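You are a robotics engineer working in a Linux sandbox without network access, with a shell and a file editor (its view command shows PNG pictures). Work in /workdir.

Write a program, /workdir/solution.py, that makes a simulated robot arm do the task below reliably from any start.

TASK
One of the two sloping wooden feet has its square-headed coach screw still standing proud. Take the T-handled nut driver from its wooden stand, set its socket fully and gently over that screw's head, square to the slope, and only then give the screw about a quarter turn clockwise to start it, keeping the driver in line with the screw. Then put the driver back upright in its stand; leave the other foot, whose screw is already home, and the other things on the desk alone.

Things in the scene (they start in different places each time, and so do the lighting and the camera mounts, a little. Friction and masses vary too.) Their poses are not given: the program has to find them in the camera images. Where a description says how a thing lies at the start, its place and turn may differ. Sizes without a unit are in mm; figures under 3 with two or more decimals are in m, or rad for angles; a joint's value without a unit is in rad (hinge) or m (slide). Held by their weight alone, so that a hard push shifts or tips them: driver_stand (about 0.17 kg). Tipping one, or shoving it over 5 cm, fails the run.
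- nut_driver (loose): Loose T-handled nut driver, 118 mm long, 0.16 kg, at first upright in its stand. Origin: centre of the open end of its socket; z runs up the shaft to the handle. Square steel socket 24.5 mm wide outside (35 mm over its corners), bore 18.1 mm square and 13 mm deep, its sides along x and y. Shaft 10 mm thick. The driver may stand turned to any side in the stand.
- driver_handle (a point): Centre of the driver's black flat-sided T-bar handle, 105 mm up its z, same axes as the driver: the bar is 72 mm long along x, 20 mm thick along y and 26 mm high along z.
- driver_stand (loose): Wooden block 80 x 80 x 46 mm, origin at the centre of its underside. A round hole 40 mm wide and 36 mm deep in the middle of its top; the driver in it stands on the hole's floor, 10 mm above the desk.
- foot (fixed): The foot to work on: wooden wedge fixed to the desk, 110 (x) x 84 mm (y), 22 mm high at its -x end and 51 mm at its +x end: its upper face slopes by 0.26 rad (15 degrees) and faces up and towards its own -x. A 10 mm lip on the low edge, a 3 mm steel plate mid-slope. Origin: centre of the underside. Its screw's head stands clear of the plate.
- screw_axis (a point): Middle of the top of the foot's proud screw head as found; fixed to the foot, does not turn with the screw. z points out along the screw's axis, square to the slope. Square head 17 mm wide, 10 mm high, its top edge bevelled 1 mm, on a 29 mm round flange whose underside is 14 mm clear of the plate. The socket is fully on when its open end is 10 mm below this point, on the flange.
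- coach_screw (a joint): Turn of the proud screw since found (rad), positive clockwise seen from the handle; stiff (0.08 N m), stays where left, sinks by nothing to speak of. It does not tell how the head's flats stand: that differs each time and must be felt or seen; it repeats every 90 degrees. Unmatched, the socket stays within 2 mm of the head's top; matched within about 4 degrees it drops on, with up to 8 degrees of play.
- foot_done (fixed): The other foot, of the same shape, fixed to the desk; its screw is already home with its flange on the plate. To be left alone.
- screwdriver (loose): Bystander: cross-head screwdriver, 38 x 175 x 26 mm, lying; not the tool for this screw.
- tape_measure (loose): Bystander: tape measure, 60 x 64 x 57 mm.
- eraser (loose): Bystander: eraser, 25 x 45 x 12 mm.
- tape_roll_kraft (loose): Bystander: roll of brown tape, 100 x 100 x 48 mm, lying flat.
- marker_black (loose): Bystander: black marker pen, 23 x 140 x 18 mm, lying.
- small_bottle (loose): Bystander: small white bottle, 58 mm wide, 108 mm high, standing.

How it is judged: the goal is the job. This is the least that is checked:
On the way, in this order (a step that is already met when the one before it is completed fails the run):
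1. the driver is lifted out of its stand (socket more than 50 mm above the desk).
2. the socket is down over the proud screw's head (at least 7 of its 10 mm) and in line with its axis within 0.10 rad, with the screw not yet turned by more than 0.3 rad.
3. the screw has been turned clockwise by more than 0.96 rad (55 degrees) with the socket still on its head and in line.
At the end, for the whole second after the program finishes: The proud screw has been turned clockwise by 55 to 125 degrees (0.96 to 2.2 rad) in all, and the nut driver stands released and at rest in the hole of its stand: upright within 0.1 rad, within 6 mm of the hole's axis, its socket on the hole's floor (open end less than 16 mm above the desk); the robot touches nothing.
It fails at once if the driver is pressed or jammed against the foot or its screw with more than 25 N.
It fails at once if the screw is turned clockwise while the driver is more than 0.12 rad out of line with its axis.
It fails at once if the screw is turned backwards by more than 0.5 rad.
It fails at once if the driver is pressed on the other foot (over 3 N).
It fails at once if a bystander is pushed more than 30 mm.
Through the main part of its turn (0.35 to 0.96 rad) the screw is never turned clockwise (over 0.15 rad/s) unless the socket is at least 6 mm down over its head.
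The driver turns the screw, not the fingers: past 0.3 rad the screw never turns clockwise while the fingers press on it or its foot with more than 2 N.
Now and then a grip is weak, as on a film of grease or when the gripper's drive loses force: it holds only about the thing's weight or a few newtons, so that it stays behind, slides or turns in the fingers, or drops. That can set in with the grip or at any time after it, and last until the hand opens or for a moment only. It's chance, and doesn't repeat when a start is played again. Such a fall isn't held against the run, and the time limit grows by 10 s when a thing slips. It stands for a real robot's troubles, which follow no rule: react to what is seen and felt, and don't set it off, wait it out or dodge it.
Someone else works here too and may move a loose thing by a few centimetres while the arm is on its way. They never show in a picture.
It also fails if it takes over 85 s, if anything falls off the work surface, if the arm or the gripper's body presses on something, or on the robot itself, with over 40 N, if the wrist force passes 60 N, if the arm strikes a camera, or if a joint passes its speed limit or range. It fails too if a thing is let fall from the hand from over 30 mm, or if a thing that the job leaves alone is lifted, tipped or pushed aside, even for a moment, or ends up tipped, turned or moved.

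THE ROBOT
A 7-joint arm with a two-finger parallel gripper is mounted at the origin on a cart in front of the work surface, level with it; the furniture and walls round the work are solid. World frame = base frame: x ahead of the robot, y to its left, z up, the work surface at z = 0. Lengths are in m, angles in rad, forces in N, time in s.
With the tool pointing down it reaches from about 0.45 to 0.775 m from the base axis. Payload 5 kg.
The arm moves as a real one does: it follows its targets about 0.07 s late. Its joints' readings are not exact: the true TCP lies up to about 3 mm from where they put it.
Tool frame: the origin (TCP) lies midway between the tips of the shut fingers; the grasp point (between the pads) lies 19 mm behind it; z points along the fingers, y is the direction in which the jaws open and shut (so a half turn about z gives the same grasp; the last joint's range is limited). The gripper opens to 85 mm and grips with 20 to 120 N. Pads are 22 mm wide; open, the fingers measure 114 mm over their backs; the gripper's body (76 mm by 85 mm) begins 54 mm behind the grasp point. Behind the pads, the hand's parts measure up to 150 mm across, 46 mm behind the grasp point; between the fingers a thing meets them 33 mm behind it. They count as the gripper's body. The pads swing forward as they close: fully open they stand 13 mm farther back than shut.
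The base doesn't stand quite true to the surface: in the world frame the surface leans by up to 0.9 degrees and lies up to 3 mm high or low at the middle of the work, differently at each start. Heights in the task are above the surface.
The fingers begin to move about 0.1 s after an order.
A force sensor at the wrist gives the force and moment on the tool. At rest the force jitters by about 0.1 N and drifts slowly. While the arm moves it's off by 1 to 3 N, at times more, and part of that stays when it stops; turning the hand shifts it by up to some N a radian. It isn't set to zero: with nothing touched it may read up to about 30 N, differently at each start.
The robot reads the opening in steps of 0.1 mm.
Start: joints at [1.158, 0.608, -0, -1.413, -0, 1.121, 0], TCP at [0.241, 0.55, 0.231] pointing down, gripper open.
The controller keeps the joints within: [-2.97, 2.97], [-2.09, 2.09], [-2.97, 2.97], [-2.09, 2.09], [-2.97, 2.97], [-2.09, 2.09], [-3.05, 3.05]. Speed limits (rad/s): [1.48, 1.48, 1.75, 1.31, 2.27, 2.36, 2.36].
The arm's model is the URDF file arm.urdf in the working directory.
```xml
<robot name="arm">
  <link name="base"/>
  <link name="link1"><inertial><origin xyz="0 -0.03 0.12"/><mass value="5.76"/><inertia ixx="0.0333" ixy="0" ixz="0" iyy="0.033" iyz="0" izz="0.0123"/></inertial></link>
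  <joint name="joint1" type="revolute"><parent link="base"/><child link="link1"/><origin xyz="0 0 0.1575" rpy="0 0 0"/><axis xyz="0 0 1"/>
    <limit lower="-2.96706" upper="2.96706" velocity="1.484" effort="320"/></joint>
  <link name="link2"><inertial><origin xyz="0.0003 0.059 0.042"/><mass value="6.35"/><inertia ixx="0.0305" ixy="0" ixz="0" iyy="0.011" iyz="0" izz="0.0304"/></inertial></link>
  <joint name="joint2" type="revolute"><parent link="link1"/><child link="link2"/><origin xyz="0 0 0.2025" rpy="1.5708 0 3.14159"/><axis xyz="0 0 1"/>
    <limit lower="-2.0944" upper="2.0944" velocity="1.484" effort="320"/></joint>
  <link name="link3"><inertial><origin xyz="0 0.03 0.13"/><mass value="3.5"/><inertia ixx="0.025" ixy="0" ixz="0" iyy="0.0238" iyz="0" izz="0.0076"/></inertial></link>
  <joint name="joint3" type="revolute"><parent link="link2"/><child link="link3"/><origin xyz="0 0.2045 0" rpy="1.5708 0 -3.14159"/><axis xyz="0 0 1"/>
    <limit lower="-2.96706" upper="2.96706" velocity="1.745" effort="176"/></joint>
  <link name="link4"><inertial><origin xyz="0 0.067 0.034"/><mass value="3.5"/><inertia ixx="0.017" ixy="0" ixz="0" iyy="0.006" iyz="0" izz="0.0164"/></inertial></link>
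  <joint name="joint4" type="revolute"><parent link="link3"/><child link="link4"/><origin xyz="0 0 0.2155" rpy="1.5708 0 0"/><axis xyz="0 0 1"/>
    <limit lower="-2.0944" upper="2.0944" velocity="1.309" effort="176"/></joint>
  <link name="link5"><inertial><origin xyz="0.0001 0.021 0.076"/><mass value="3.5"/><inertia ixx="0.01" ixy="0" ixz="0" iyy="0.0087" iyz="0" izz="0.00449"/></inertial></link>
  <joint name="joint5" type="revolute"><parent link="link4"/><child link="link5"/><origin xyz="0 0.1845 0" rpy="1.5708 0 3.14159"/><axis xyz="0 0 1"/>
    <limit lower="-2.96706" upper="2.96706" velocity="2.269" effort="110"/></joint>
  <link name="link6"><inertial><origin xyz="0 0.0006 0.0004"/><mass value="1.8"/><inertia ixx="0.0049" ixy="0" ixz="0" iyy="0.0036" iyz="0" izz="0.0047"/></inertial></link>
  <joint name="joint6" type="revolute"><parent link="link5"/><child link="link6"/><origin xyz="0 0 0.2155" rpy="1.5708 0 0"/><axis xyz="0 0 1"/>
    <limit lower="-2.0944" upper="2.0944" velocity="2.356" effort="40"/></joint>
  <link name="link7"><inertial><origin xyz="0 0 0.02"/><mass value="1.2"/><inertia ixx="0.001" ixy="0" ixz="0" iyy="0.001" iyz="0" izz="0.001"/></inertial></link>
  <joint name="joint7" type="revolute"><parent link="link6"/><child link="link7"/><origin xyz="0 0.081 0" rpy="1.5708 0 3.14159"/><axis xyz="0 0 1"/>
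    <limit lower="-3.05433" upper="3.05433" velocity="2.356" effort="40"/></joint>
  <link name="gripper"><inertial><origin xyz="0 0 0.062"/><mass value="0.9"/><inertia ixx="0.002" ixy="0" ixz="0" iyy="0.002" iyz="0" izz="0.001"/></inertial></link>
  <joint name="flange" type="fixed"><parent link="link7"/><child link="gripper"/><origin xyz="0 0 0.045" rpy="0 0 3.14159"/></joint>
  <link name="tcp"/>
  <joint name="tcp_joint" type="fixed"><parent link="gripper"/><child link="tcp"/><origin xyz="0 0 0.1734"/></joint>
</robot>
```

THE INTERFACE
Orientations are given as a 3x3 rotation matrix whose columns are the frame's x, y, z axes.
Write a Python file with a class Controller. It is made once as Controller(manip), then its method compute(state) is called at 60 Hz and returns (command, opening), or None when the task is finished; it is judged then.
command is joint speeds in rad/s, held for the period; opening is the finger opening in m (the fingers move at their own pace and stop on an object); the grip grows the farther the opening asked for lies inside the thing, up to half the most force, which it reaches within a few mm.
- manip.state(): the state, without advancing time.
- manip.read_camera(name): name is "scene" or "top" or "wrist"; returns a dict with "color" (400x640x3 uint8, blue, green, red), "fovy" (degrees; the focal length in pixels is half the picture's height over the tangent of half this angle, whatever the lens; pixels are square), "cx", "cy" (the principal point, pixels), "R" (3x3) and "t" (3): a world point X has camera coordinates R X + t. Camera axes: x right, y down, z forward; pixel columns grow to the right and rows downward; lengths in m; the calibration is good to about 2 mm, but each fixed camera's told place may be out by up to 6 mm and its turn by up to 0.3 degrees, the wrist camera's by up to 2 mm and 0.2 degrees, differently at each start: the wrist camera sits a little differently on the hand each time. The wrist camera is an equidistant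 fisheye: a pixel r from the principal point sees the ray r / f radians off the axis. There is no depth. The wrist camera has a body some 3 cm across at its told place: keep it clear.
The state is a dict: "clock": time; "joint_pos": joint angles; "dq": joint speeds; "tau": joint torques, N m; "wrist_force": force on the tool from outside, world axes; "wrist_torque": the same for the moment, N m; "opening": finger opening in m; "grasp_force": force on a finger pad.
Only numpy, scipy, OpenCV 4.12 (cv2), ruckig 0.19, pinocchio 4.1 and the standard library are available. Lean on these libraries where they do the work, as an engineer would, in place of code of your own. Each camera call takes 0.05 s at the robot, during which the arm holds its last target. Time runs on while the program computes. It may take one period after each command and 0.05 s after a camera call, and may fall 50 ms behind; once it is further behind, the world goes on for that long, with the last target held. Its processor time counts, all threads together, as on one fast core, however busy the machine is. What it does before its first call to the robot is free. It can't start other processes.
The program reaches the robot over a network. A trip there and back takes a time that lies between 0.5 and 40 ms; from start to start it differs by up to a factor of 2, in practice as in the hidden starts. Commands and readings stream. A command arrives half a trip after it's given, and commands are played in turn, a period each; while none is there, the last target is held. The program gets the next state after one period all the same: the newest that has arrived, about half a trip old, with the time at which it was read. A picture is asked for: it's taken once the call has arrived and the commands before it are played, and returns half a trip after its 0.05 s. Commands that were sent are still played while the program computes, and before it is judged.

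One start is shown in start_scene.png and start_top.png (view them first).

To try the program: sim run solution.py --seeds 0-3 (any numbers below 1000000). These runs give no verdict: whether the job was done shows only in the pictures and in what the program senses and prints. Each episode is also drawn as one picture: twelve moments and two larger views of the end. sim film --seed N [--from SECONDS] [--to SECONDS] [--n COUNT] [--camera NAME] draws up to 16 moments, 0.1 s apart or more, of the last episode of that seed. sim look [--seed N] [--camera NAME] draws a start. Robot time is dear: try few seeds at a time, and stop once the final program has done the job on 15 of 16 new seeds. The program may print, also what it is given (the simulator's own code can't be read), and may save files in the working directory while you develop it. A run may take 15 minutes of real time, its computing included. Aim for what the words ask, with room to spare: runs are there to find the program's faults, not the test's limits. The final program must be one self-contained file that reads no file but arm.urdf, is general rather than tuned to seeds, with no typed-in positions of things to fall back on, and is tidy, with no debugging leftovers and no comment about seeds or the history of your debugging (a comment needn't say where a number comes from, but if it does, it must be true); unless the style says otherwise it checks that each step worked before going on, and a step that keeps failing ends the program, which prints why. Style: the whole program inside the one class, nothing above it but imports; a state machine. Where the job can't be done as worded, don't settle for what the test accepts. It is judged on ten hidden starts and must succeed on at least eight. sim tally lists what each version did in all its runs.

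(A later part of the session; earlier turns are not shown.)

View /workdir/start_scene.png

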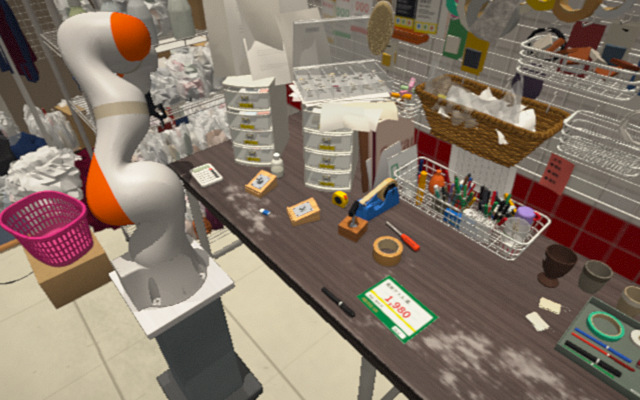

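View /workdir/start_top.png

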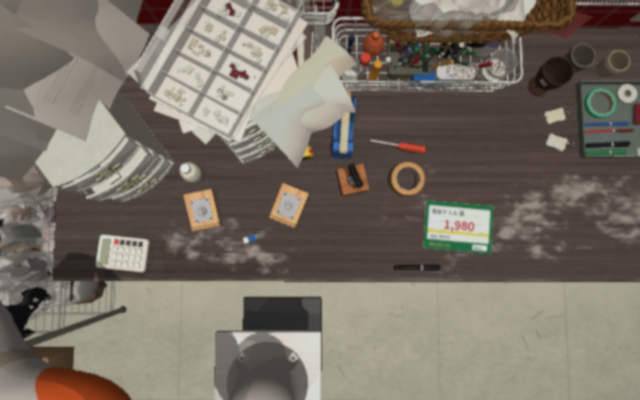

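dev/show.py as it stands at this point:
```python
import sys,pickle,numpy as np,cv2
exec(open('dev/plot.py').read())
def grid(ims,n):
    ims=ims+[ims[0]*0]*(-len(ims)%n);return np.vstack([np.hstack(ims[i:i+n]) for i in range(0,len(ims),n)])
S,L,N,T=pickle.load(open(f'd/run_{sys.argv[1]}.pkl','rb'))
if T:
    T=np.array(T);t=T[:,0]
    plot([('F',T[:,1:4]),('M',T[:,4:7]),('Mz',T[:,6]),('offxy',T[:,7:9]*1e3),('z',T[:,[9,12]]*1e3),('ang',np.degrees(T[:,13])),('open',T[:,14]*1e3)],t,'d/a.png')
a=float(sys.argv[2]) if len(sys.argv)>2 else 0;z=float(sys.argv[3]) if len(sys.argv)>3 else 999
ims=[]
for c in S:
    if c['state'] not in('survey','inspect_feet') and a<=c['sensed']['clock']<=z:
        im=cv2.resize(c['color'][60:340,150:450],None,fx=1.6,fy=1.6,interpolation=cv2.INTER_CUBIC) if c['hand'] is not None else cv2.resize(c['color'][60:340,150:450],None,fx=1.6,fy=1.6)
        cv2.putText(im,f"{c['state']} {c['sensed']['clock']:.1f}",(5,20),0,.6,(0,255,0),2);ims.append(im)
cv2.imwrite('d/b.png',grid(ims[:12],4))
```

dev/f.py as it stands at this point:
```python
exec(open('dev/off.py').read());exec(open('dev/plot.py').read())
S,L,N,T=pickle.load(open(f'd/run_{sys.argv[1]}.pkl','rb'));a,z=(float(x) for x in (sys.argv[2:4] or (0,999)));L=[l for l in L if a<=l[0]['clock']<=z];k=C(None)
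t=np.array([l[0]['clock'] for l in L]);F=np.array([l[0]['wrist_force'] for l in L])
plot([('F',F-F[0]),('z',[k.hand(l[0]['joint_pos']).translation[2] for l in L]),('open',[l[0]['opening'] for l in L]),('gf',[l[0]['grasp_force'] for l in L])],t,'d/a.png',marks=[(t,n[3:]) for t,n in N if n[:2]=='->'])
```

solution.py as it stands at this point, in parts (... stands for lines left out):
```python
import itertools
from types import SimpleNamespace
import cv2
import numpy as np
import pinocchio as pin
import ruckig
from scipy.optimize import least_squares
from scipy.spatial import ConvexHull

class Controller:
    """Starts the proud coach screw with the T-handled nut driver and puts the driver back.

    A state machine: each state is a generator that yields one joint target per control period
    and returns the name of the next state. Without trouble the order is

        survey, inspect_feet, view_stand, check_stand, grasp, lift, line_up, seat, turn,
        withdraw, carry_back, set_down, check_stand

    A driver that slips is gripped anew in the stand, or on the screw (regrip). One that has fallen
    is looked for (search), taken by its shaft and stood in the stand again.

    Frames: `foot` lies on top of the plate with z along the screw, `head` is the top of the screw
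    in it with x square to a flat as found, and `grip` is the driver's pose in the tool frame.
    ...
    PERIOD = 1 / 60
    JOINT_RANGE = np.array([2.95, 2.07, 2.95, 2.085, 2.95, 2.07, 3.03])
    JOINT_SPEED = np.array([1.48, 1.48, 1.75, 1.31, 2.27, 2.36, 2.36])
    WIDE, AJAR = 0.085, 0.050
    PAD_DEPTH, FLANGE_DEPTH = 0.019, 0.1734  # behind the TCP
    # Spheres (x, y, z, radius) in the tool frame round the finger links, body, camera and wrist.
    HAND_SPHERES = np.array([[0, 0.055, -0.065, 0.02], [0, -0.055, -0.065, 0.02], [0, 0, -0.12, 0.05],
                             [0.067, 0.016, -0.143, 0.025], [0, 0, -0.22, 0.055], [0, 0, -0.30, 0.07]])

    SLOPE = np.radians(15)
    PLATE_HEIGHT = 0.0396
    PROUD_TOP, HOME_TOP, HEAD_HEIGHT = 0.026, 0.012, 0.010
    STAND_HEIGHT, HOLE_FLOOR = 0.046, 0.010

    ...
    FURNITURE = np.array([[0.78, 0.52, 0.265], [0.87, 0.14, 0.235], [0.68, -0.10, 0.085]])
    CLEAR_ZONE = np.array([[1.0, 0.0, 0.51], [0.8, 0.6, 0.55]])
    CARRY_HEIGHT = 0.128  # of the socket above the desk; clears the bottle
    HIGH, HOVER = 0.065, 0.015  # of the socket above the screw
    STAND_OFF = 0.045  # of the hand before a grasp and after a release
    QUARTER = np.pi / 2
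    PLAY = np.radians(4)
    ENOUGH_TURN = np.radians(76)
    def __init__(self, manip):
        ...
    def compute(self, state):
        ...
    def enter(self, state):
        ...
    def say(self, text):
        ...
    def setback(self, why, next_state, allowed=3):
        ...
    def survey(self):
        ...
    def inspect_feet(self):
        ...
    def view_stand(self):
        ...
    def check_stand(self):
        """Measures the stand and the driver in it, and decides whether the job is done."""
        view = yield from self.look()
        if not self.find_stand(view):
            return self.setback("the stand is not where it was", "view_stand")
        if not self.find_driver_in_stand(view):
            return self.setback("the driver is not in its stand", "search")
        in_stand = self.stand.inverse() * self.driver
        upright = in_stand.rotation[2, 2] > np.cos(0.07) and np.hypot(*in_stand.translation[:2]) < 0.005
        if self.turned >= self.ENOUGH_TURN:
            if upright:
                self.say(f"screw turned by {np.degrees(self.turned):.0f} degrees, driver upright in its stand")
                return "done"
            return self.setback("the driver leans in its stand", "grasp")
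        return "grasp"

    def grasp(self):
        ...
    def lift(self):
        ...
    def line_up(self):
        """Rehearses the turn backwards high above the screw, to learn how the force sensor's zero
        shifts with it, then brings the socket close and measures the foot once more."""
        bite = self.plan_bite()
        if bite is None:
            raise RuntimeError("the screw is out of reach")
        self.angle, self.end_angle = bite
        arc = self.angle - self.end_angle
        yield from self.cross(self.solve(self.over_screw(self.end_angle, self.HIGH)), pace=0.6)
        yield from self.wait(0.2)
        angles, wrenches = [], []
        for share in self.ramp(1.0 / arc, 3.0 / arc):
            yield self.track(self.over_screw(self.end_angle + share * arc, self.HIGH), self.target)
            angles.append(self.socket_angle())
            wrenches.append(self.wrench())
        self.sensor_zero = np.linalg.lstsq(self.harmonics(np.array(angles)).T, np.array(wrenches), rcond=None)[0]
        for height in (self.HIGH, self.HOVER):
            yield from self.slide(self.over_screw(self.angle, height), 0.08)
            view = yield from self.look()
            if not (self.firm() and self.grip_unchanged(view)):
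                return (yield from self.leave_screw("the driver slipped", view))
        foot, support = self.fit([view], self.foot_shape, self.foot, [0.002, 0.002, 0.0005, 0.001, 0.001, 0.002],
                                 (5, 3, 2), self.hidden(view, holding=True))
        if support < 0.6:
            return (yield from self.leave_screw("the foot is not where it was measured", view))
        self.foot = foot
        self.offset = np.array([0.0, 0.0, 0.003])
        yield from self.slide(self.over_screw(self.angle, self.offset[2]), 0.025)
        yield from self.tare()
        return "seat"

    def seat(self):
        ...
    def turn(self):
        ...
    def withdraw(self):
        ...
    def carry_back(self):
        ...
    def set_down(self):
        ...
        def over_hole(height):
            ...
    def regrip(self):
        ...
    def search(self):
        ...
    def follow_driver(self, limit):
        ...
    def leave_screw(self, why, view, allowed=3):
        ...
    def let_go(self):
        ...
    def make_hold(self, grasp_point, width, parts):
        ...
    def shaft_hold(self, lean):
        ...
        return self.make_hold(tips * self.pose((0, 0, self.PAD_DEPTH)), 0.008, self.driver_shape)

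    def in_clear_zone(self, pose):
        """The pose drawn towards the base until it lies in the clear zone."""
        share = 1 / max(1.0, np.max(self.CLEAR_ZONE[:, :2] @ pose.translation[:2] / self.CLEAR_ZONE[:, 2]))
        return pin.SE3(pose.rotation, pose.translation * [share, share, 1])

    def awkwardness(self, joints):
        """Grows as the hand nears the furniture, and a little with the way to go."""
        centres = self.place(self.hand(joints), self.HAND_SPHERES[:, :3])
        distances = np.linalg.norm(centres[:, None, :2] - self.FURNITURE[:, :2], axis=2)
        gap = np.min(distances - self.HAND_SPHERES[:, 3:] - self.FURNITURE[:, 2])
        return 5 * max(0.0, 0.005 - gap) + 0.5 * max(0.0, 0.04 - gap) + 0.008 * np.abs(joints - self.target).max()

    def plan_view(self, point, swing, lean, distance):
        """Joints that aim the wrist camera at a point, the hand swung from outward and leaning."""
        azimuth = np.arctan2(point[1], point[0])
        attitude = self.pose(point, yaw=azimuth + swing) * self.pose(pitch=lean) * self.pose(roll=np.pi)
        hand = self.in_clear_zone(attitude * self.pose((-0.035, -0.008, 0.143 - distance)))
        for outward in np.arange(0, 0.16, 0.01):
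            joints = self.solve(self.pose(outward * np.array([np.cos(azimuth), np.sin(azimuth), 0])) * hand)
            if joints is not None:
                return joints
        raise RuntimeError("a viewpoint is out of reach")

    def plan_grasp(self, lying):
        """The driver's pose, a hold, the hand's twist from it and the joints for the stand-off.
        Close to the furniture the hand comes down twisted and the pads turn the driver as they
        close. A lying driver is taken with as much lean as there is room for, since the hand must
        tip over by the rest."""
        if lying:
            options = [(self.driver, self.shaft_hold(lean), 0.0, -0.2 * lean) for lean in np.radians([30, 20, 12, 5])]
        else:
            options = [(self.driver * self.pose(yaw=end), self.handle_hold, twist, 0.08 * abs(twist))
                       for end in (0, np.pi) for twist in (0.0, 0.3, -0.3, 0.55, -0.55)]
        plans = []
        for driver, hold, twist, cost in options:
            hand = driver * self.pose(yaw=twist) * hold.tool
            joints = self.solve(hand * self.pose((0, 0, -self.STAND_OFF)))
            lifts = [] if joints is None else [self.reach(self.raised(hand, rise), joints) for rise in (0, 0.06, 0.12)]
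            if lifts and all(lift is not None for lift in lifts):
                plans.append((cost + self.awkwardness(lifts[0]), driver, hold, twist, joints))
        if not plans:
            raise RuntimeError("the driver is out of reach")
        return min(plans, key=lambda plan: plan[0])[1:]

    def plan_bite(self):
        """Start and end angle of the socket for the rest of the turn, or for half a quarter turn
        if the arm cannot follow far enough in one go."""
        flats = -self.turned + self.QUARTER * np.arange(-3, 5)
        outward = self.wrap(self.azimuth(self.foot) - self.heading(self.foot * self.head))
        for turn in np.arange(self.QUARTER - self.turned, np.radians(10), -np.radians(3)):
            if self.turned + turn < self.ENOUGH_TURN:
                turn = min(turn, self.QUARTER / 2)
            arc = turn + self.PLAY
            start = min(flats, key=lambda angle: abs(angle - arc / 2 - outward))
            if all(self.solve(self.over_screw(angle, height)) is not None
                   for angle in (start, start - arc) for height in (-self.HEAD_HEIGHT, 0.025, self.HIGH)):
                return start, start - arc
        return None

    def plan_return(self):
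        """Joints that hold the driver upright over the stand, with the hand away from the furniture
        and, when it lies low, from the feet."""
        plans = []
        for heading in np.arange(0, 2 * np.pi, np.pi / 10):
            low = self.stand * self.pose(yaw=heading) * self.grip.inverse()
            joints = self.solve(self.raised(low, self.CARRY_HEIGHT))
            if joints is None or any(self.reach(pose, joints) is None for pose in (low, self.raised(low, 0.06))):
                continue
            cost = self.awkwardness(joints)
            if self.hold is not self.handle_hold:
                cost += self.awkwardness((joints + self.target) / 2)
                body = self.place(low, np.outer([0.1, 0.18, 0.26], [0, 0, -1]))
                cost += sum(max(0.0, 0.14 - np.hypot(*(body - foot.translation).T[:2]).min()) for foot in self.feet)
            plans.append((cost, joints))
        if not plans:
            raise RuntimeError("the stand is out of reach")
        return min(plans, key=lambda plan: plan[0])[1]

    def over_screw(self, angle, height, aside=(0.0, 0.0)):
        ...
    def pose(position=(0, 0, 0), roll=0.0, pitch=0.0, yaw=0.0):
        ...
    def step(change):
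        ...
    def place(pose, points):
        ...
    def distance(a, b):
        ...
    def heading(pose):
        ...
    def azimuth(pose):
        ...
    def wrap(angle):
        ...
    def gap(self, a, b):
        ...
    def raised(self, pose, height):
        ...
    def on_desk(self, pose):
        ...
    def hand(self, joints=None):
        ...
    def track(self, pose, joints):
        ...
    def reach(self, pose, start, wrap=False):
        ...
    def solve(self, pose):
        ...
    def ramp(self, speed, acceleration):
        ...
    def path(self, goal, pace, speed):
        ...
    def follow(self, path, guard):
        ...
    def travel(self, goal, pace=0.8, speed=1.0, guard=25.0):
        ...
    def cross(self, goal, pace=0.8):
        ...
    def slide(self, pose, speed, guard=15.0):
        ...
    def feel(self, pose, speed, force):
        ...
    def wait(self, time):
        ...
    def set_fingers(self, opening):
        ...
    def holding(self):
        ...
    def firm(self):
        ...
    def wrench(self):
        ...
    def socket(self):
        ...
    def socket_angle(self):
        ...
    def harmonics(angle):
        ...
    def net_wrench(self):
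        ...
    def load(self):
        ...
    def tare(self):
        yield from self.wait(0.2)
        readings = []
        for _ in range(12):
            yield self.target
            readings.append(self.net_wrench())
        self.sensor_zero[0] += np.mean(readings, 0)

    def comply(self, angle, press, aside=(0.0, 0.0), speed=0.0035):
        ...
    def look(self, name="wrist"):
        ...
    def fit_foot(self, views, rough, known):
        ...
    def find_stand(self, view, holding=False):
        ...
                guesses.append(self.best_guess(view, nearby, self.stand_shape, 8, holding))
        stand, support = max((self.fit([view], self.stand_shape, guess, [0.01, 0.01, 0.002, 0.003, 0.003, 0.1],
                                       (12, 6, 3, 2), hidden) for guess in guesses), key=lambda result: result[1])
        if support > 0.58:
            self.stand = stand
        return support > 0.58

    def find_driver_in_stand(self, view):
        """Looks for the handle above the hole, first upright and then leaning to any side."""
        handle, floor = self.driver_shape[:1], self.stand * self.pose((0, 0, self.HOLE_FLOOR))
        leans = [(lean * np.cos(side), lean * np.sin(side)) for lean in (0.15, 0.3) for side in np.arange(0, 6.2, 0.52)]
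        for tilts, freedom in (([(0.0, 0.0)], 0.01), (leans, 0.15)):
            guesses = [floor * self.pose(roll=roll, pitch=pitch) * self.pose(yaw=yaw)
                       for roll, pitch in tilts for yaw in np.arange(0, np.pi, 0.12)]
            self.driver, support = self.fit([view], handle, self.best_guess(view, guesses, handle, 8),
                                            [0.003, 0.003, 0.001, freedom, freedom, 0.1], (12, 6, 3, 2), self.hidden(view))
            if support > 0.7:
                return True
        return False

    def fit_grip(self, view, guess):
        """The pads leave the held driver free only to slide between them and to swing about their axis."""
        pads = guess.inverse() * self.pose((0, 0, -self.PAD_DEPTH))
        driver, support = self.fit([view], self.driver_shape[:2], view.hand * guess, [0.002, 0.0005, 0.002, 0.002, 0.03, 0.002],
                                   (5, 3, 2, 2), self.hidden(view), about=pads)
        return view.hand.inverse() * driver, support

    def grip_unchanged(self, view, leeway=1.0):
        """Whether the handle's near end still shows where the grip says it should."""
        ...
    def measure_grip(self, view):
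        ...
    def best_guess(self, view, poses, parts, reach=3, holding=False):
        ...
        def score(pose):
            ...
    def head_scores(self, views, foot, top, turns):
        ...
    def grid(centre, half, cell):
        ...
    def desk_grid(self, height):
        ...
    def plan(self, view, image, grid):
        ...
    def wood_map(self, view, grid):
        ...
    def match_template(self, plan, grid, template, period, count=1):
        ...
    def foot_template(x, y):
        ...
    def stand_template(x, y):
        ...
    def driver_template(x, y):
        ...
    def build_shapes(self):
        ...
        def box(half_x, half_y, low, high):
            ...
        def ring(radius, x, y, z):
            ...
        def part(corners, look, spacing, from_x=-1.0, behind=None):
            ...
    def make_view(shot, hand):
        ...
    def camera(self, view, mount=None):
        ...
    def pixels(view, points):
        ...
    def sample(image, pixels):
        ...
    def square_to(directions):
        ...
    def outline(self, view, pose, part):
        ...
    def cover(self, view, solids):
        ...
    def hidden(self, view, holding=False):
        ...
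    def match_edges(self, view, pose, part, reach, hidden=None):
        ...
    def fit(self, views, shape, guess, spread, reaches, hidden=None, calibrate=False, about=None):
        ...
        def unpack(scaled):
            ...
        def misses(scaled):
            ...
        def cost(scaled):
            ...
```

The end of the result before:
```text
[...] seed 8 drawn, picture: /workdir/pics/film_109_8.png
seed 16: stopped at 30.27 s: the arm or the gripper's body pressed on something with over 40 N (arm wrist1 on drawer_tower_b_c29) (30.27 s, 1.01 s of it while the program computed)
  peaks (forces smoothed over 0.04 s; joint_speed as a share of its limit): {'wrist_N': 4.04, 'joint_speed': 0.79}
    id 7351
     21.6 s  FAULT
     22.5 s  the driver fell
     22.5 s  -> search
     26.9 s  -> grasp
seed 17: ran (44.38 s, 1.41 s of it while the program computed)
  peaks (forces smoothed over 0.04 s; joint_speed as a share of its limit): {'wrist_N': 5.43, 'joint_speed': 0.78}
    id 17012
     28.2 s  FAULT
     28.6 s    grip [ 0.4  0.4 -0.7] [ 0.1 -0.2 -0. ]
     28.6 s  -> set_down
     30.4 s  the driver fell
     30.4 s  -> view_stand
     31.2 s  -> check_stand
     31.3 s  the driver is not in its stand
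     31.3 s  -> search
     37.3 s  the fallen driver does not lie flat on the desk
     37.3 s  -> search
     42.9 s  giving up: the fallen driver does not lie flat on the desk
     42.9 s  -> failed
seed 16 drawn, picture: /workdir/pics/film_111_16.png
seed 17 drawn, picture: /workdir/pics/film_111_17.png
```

```bash
cd /workdir; python dev/f.py 496 36 62; python - <<'E'
exec(open('dev/off.py').read())
S,L,N,T=pickle.load(open(f'd/run_7351.pkl','rb')) if 0 else (0,0,0,0)
E
python dev/show.py 496 19 54; python dev/f.py 496 40 56
```

View /workdir/d/a.png

View /workdir/d/b.png

View /workdir/pics/film_111_16.png

View /workdir/pics/film_111_17.png

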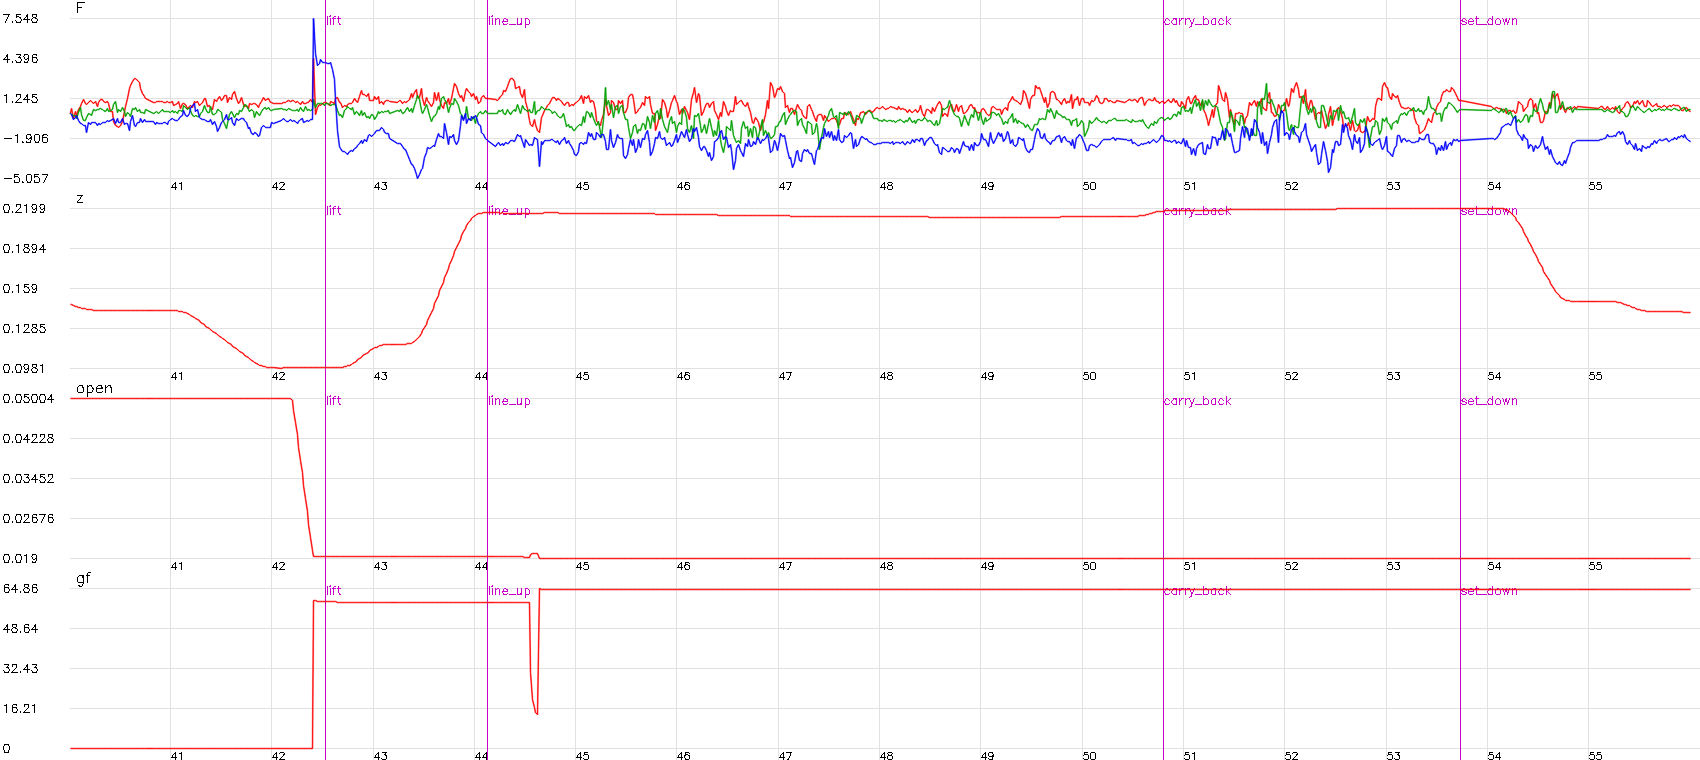

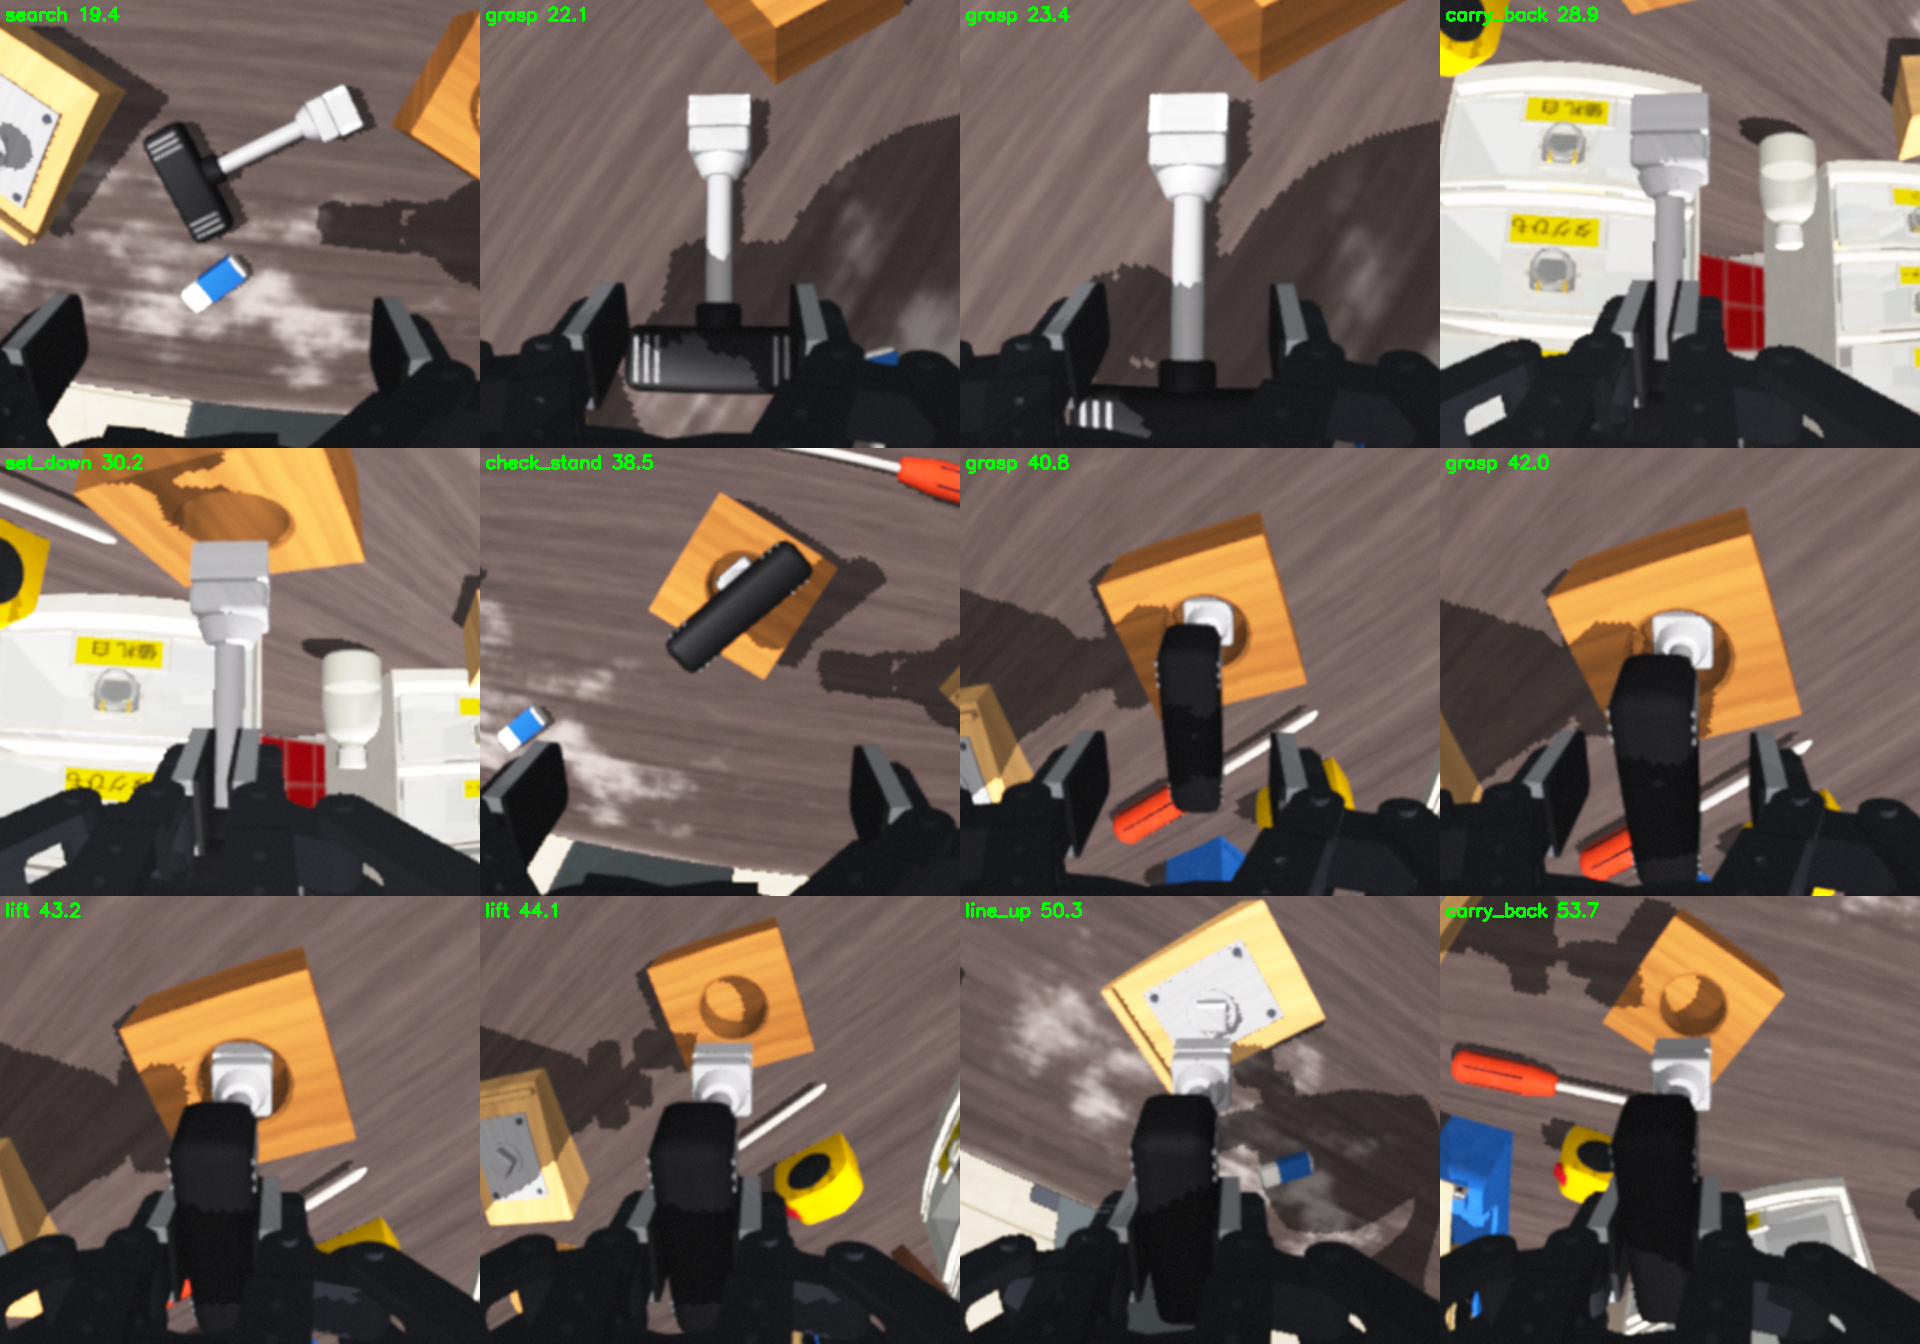

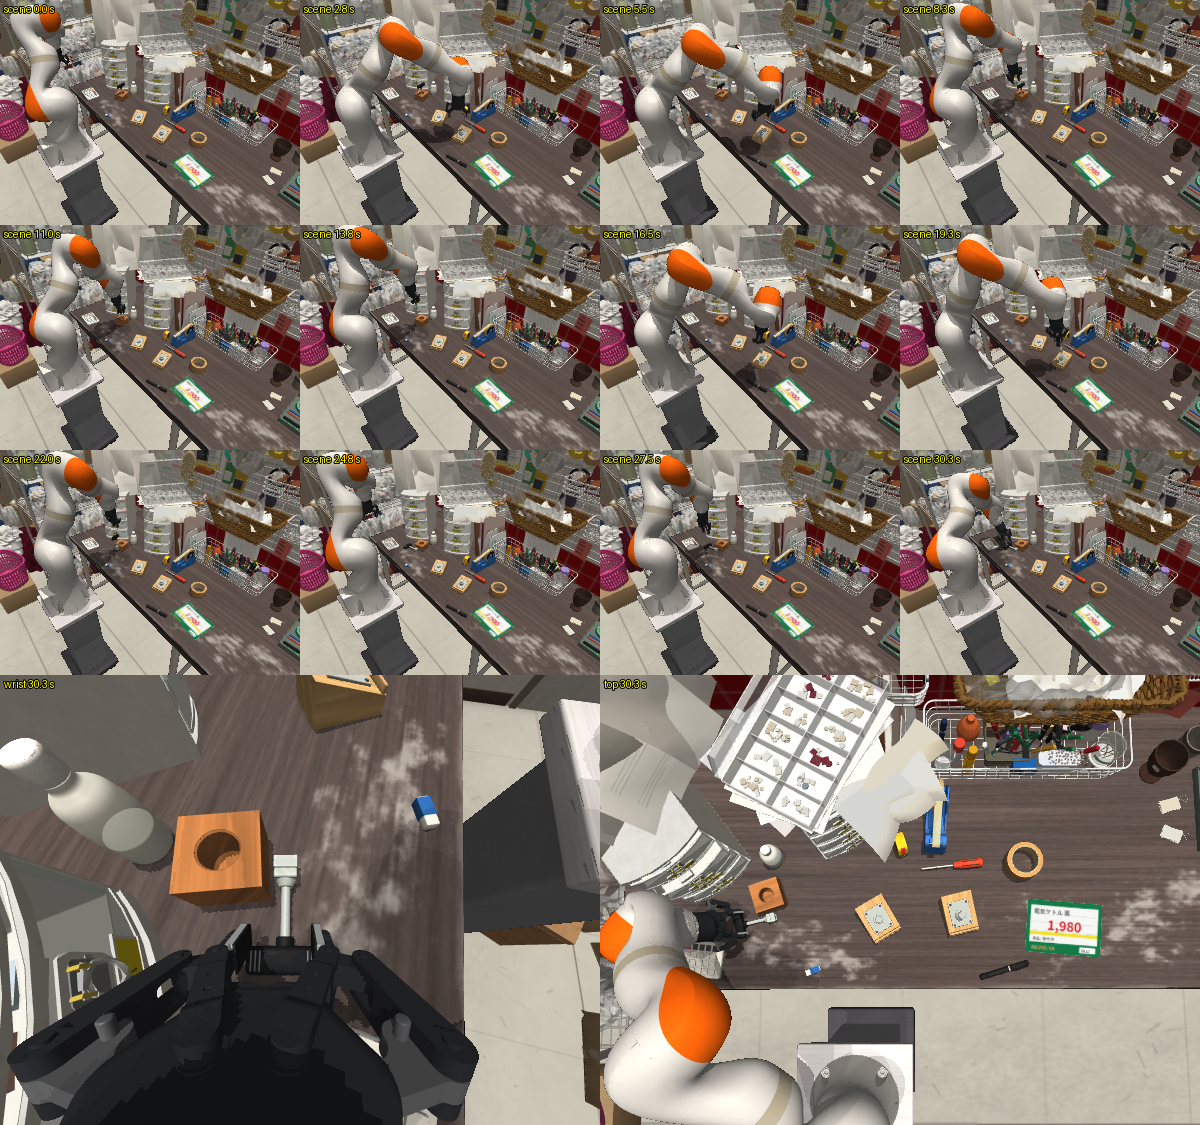

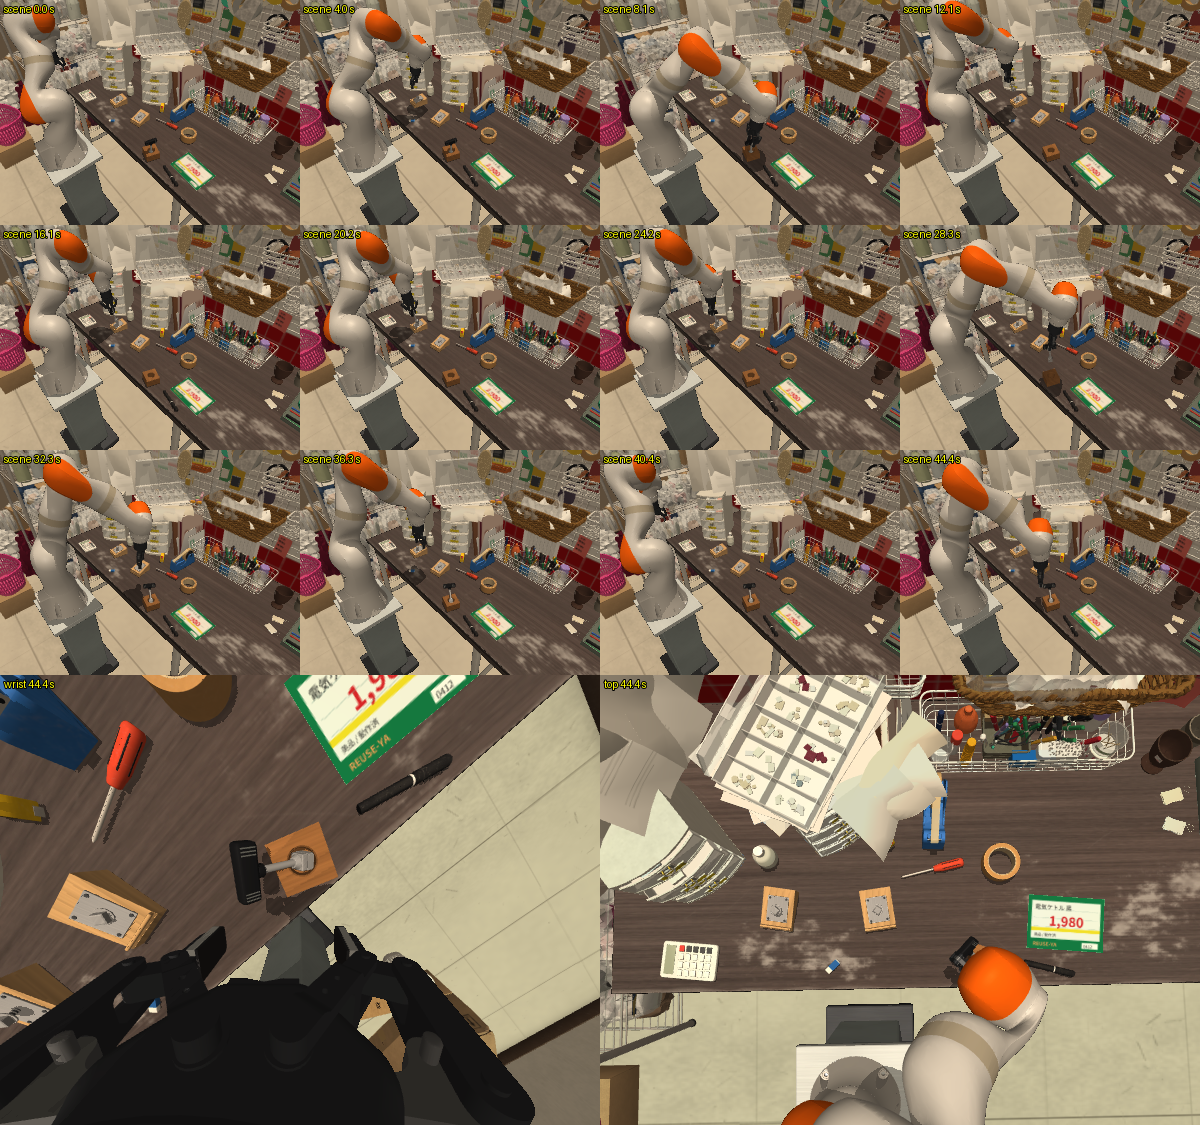

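```bash
cd /workdir; sed -n '/^seed 16: /,/FAULT/p' d/o.txt; python - <<'E'
s=open('solution.py').read()
def rep(a,b):
    global s
    assert s.count(a)>=1,a
    s=s.replace(a,b)
def between(a,b,new):
    global s
    i=s.index(a);j=s.index(b,i);s=s[:i]+new+s[j:]
rep("[0, 0, -0.30, 0.07]","[0, 0, -0.30, 0.085]")
between("    def awkwardness(","    def plan_view(",'''    def clearance(self, joints):
        """The hand's horizontal distance from the furniture."""
        centres = self.place(self.hand(joints), self.HAND_SPHERES[:, :3])
        distances = np.linalg.norm(centres[:, None, :2] - self.FURNITURE[:, :2], axis=2)
        return np.min(distances - self.HAND_SPHERES[:, 3:] - self.FURNITURE[:, 2])

    def awkwardness(self, joints):
        """Grows as the hand nears the furniture, and a little with the way to go."""
        gap = self.clearance(joints)
        return 5 * max(0.0, -gap) + 0.5 * max(0.0, 0.03 - gap) + 0.008 * np.abs(joints - self.target).max()

''')
rep('''            if lifts and all(lift is not None for lift in lifts):
''','''            if lifts and all(lift is not None for lift in lifts) and (not lying or self.clearance(joints) > 0.01):
''')
between("    def plan_bite(","    def plan_return(",'''    def plan_bite(self):
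        """Start and end angle of the socket for the rest of the turn, or for half a quarter turn
        if the arm cannot follow far enough in one go, and the joints high above the end."""
        for turn in np.arange(self.QUARTER - self.turned, np.radians(10), -np.radians(3)):
            if self.turned + turn < self.ENOUGH_TURN:
                turn = min(turn, self.QUARTER / 2)
            plans = []
            for start in -self.turned + self.QUARTER * np.arange(4):
                end = start - turn - self.PLAY
                course = [self.solve(self.over_screw(end, self.HIGH))]
                for angle, height in itertools.product(np.linspace(end, start, 4), (self.HIGH, 0.025, -self.HEAD_HEIGHT)):
                    if course[-1] is not None:
                        course.append(self.reach(self.over_screw(angle, height), course[-1]))
                if course[-1] is not None:
                    plans.append((max(map(self.awkwardness, course)), start, end, course[0]))
            if plans:
                return min(plans, key=lambda plan: plan[0])[1:]
        raise RuntimeError("the screw is out of reach")

''')
between("        bite = self.plan_bite()","        yield from self.wait(0.2)\n        angles",'''        self.angle, self.end_angle, joints = self.plan_bite()
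        arc = self.angle - self.end_angle
        yield from self.cross(joints, pace=0.6)
''')
between("    def find_driver_in_stand(","    def fit_grip(",'''    def find_driver_in_stand(self, view):
        """Looks for the driver upright in the hole, then leaning in it, then caught on its rim."""
        sides = [np.array([np.cos(side), np.sin(side)]) for side in np.arange(12) * np.pi / 6]
        leans = [lean * side for lean in (0.15, 0.3) for side in sides]
        for height, tilts, parts, spread in (
                (self.HOLE_FLOOR, [(0.0, 0.0)], self.driver_shape[:1], [0.003, 0.003, 0.001, 0.01, 0.01, 0.1]),
                (self.HOLE_FLOOR, leans, self.driver_shape[:1], [0.003, 0.003, 0.001, 0.15, 0.15, 0.1]),
                (self.STAND_HEIGHT - 0.004, [(0.0, 0.0), *leans], self.driver_shape, [0.01, 0.01, 0.005, 0.1, 0.1, 0.1])):
            guesses = [self.stand * self.pose((0, 0, height), *tilt) * self.pose(yaw=yaw)
                       for tilt in tilts for yaw in np.arange(0, np.pi, 0.12)]
            self.driver, support = self.fit([view], parts, self.best_guess(view, guesses, parts[:1], 8),
                                            spread, (12, 8, 5, 3, 2), self.hidden(view))
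            if support > (0.7 if len(parts) == 1 else 0.55):
                return True
        return False

''')
rep("upright = in_stand.rotation[2, 2] > np.cos(0.07) and np.hypot(*in_stand.translation[:2]) < 0.005",
"upright = (in_stand.rotation[2, 2] > np.cos(0.07)\n                   and np.linalg.norm(in_stand.translation - [0, 0, self.HOLE_FLOOR]) < 0.0055)")
open('solution.py','w').write(s)
E
cat > dev/t16.py <<'E'
exec(open('dev/off.py').read());import time
S,L,N,T=pickle.load(open(f'd/run_17012.pkl','rb'));c=[c for c in S if c['state']=='check_stand'][-1];k,v=restore(c);print(k.find_stand(v));t=time.time()
f=k.fit
def g(*a,**b): r=f(*a,**b);print(r[1]);return r
k.fit=g;print(k.find_driver_in_stand(v),(k.stand.inverse()*k.driver),time.time()-t)
cv2.imwrite('d/a.png',over(k,v,[(k.driver,k.driver_shape)],(120,0,440,260),3))
k=C(None);P=k.pose;k.grip=k.hold.tool.inverse();k.target=np.array([0,.5,0,-1.7,0,.9,2.5])
for p,yaw in(((.465,0),0),((.47,0),0),((.5,-.05),.3),((.535,.26),-.6),((.535,.26),.6),((.48,.19),.4),((.5,-.3),.5),((.47,-.28),-.5)):
  row=[]
  for h in range(0,90,15):
    k.foot=P((*p,.037),yaw=yaw,pitch=-k.SLOPE);k.head=P((0,0,.026),yaw=np.radians(h));k.turned=0
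    try:
        a,b,q=k.plan_bite();row.append((round(np.degrees(a-b)),round(q[6],1),round(q[2],1),round(1e3*min(k.clearance(k.track(k.over_screw(x,-.01),q)) for x in np.linspace(a,b,9)))))
    except RuntimeError: row.append(None)
  print(p,yaw,*[str(r).replace('np.float64','') for r in row])
E
python dev/t16.py
```

View /workdir/d/a.png

```text
seed 16: stopped at 30.27 s: the arm or the gripper's body pressed on something with over 40 N (arm wrist1 on drawer_tower_b_c29) (30.27 s, 1.01 s of it while the program computed)
  peaks (forces smoothed over 0.04 s; joint_speed as a share of its limit): {'wrist_N': 4.04, 'joint_speed': 0.79}
  printed:
    id 7351
      0.0 s  -> inspect_feet
      5.8 s  proud screw at [ 0.502 -0.293  0.071]
      5.8 s  -> view_stand
      7.3 s  -> check_stand
      7.4 s  -> grasp
     11.7 s  -> lift
     13.2 s    grip [-0.5  0.1 -1. ] [ 0.1  0.1 -0. ]
     13.2 s  -> line_up
     18.9 s    grip [ 1.3 -0.2 -5.6] [ 0.1 -0.1 -0. ]
     20.1 s  the driver slipped
     20.1 s  -> carry_back
     21.6 s  FAULT
True
0.17266187050359713
0.2753623188405797
0.3142857142857143
False   R =
   0.96784  -0.199231   0.153598
   0.19474   0.979872  0.0439008
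 -0.159253 -0.0125771   0.987158
  p = -0.000662249  -0.00620806    0.0378503
 1.1408135890960693
(0.465, 0) 0 (49, (0.5), (0.0), 85) (49, (0.3), (0.0), 85) (49, (0.2), (0.0), 85) (94, (0.5), (0.0), 86) (19, (0.5), (0.0), 93) (34, (0.5), (0.0), 86)
(0.47, 0) 0 (49, (0.5), (0.0), 81) (49, (0.3), (0.0), 81) (82, (0.5), (0.0), 81) (94, (0.5), (0.0), 81) (22, (0.5), (0.0), 88) (37, (0.5), (0.0), 81)
(0.5, -0.05) 0.3 (94, (0.6), (0.0), 33) (94, (0.4), (0.0), 33) (94, (0.3), (0.0), 32) (94, (0.1), (0.0), 32) (94, (-0.1), (0.0), 33) (94, (0.8), (0.0), 32)
(0.535, 0.26) -0.6 (94, (-0.1), (0.0), -31) (94, (2.6), (0.0), -4) (94, (-0.5), (0.0), -7) (94, (-0.7), (0.0), 11) (94, (-0.9), (0.0), 25) (94, (-1.1), (0.0), 26)
(0.535, 0.26) 0.6 (94, (0.9), (0.0), 32) (94, (0.8), (0.0), 30) (94, (1.8), (0.0), 36) (94, (1.5), (0.0), 32) (94, (1.3), (0.0), 32) (94, (1.1), (0.0), 32)
(0.48, 0.19) 0.4 (94, (1.0), (0.0), 89) (94, (0.8), (0.0), 89) (94, (0.7), (0.0), 89) (94, (0.5), (0.0), 89) (94, (0.3), (0.0), 89) (94, (0.2), (0.0), 89)
(0.5, -0.3) 0.5 (94, (1.4), (0.0), 159) (94, (1.2), (0.0), 152) (94, (2.6), (0.0), 155) (94, (2.2), (0.0), 163) (94, (1.9), (0.0), 174) (94, (1.6), (0.0), 169)
(0.47, -0.28) -0.5 (94, (1.0), (0.0), 119) (94, (0.8), (0.0), 104) (94, (0.7), (0.0), 92) (94, (0.5), (0.0), 86) (94, (0.3), (0.0), 85) (94, (1.2), (0.0), 134)
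```

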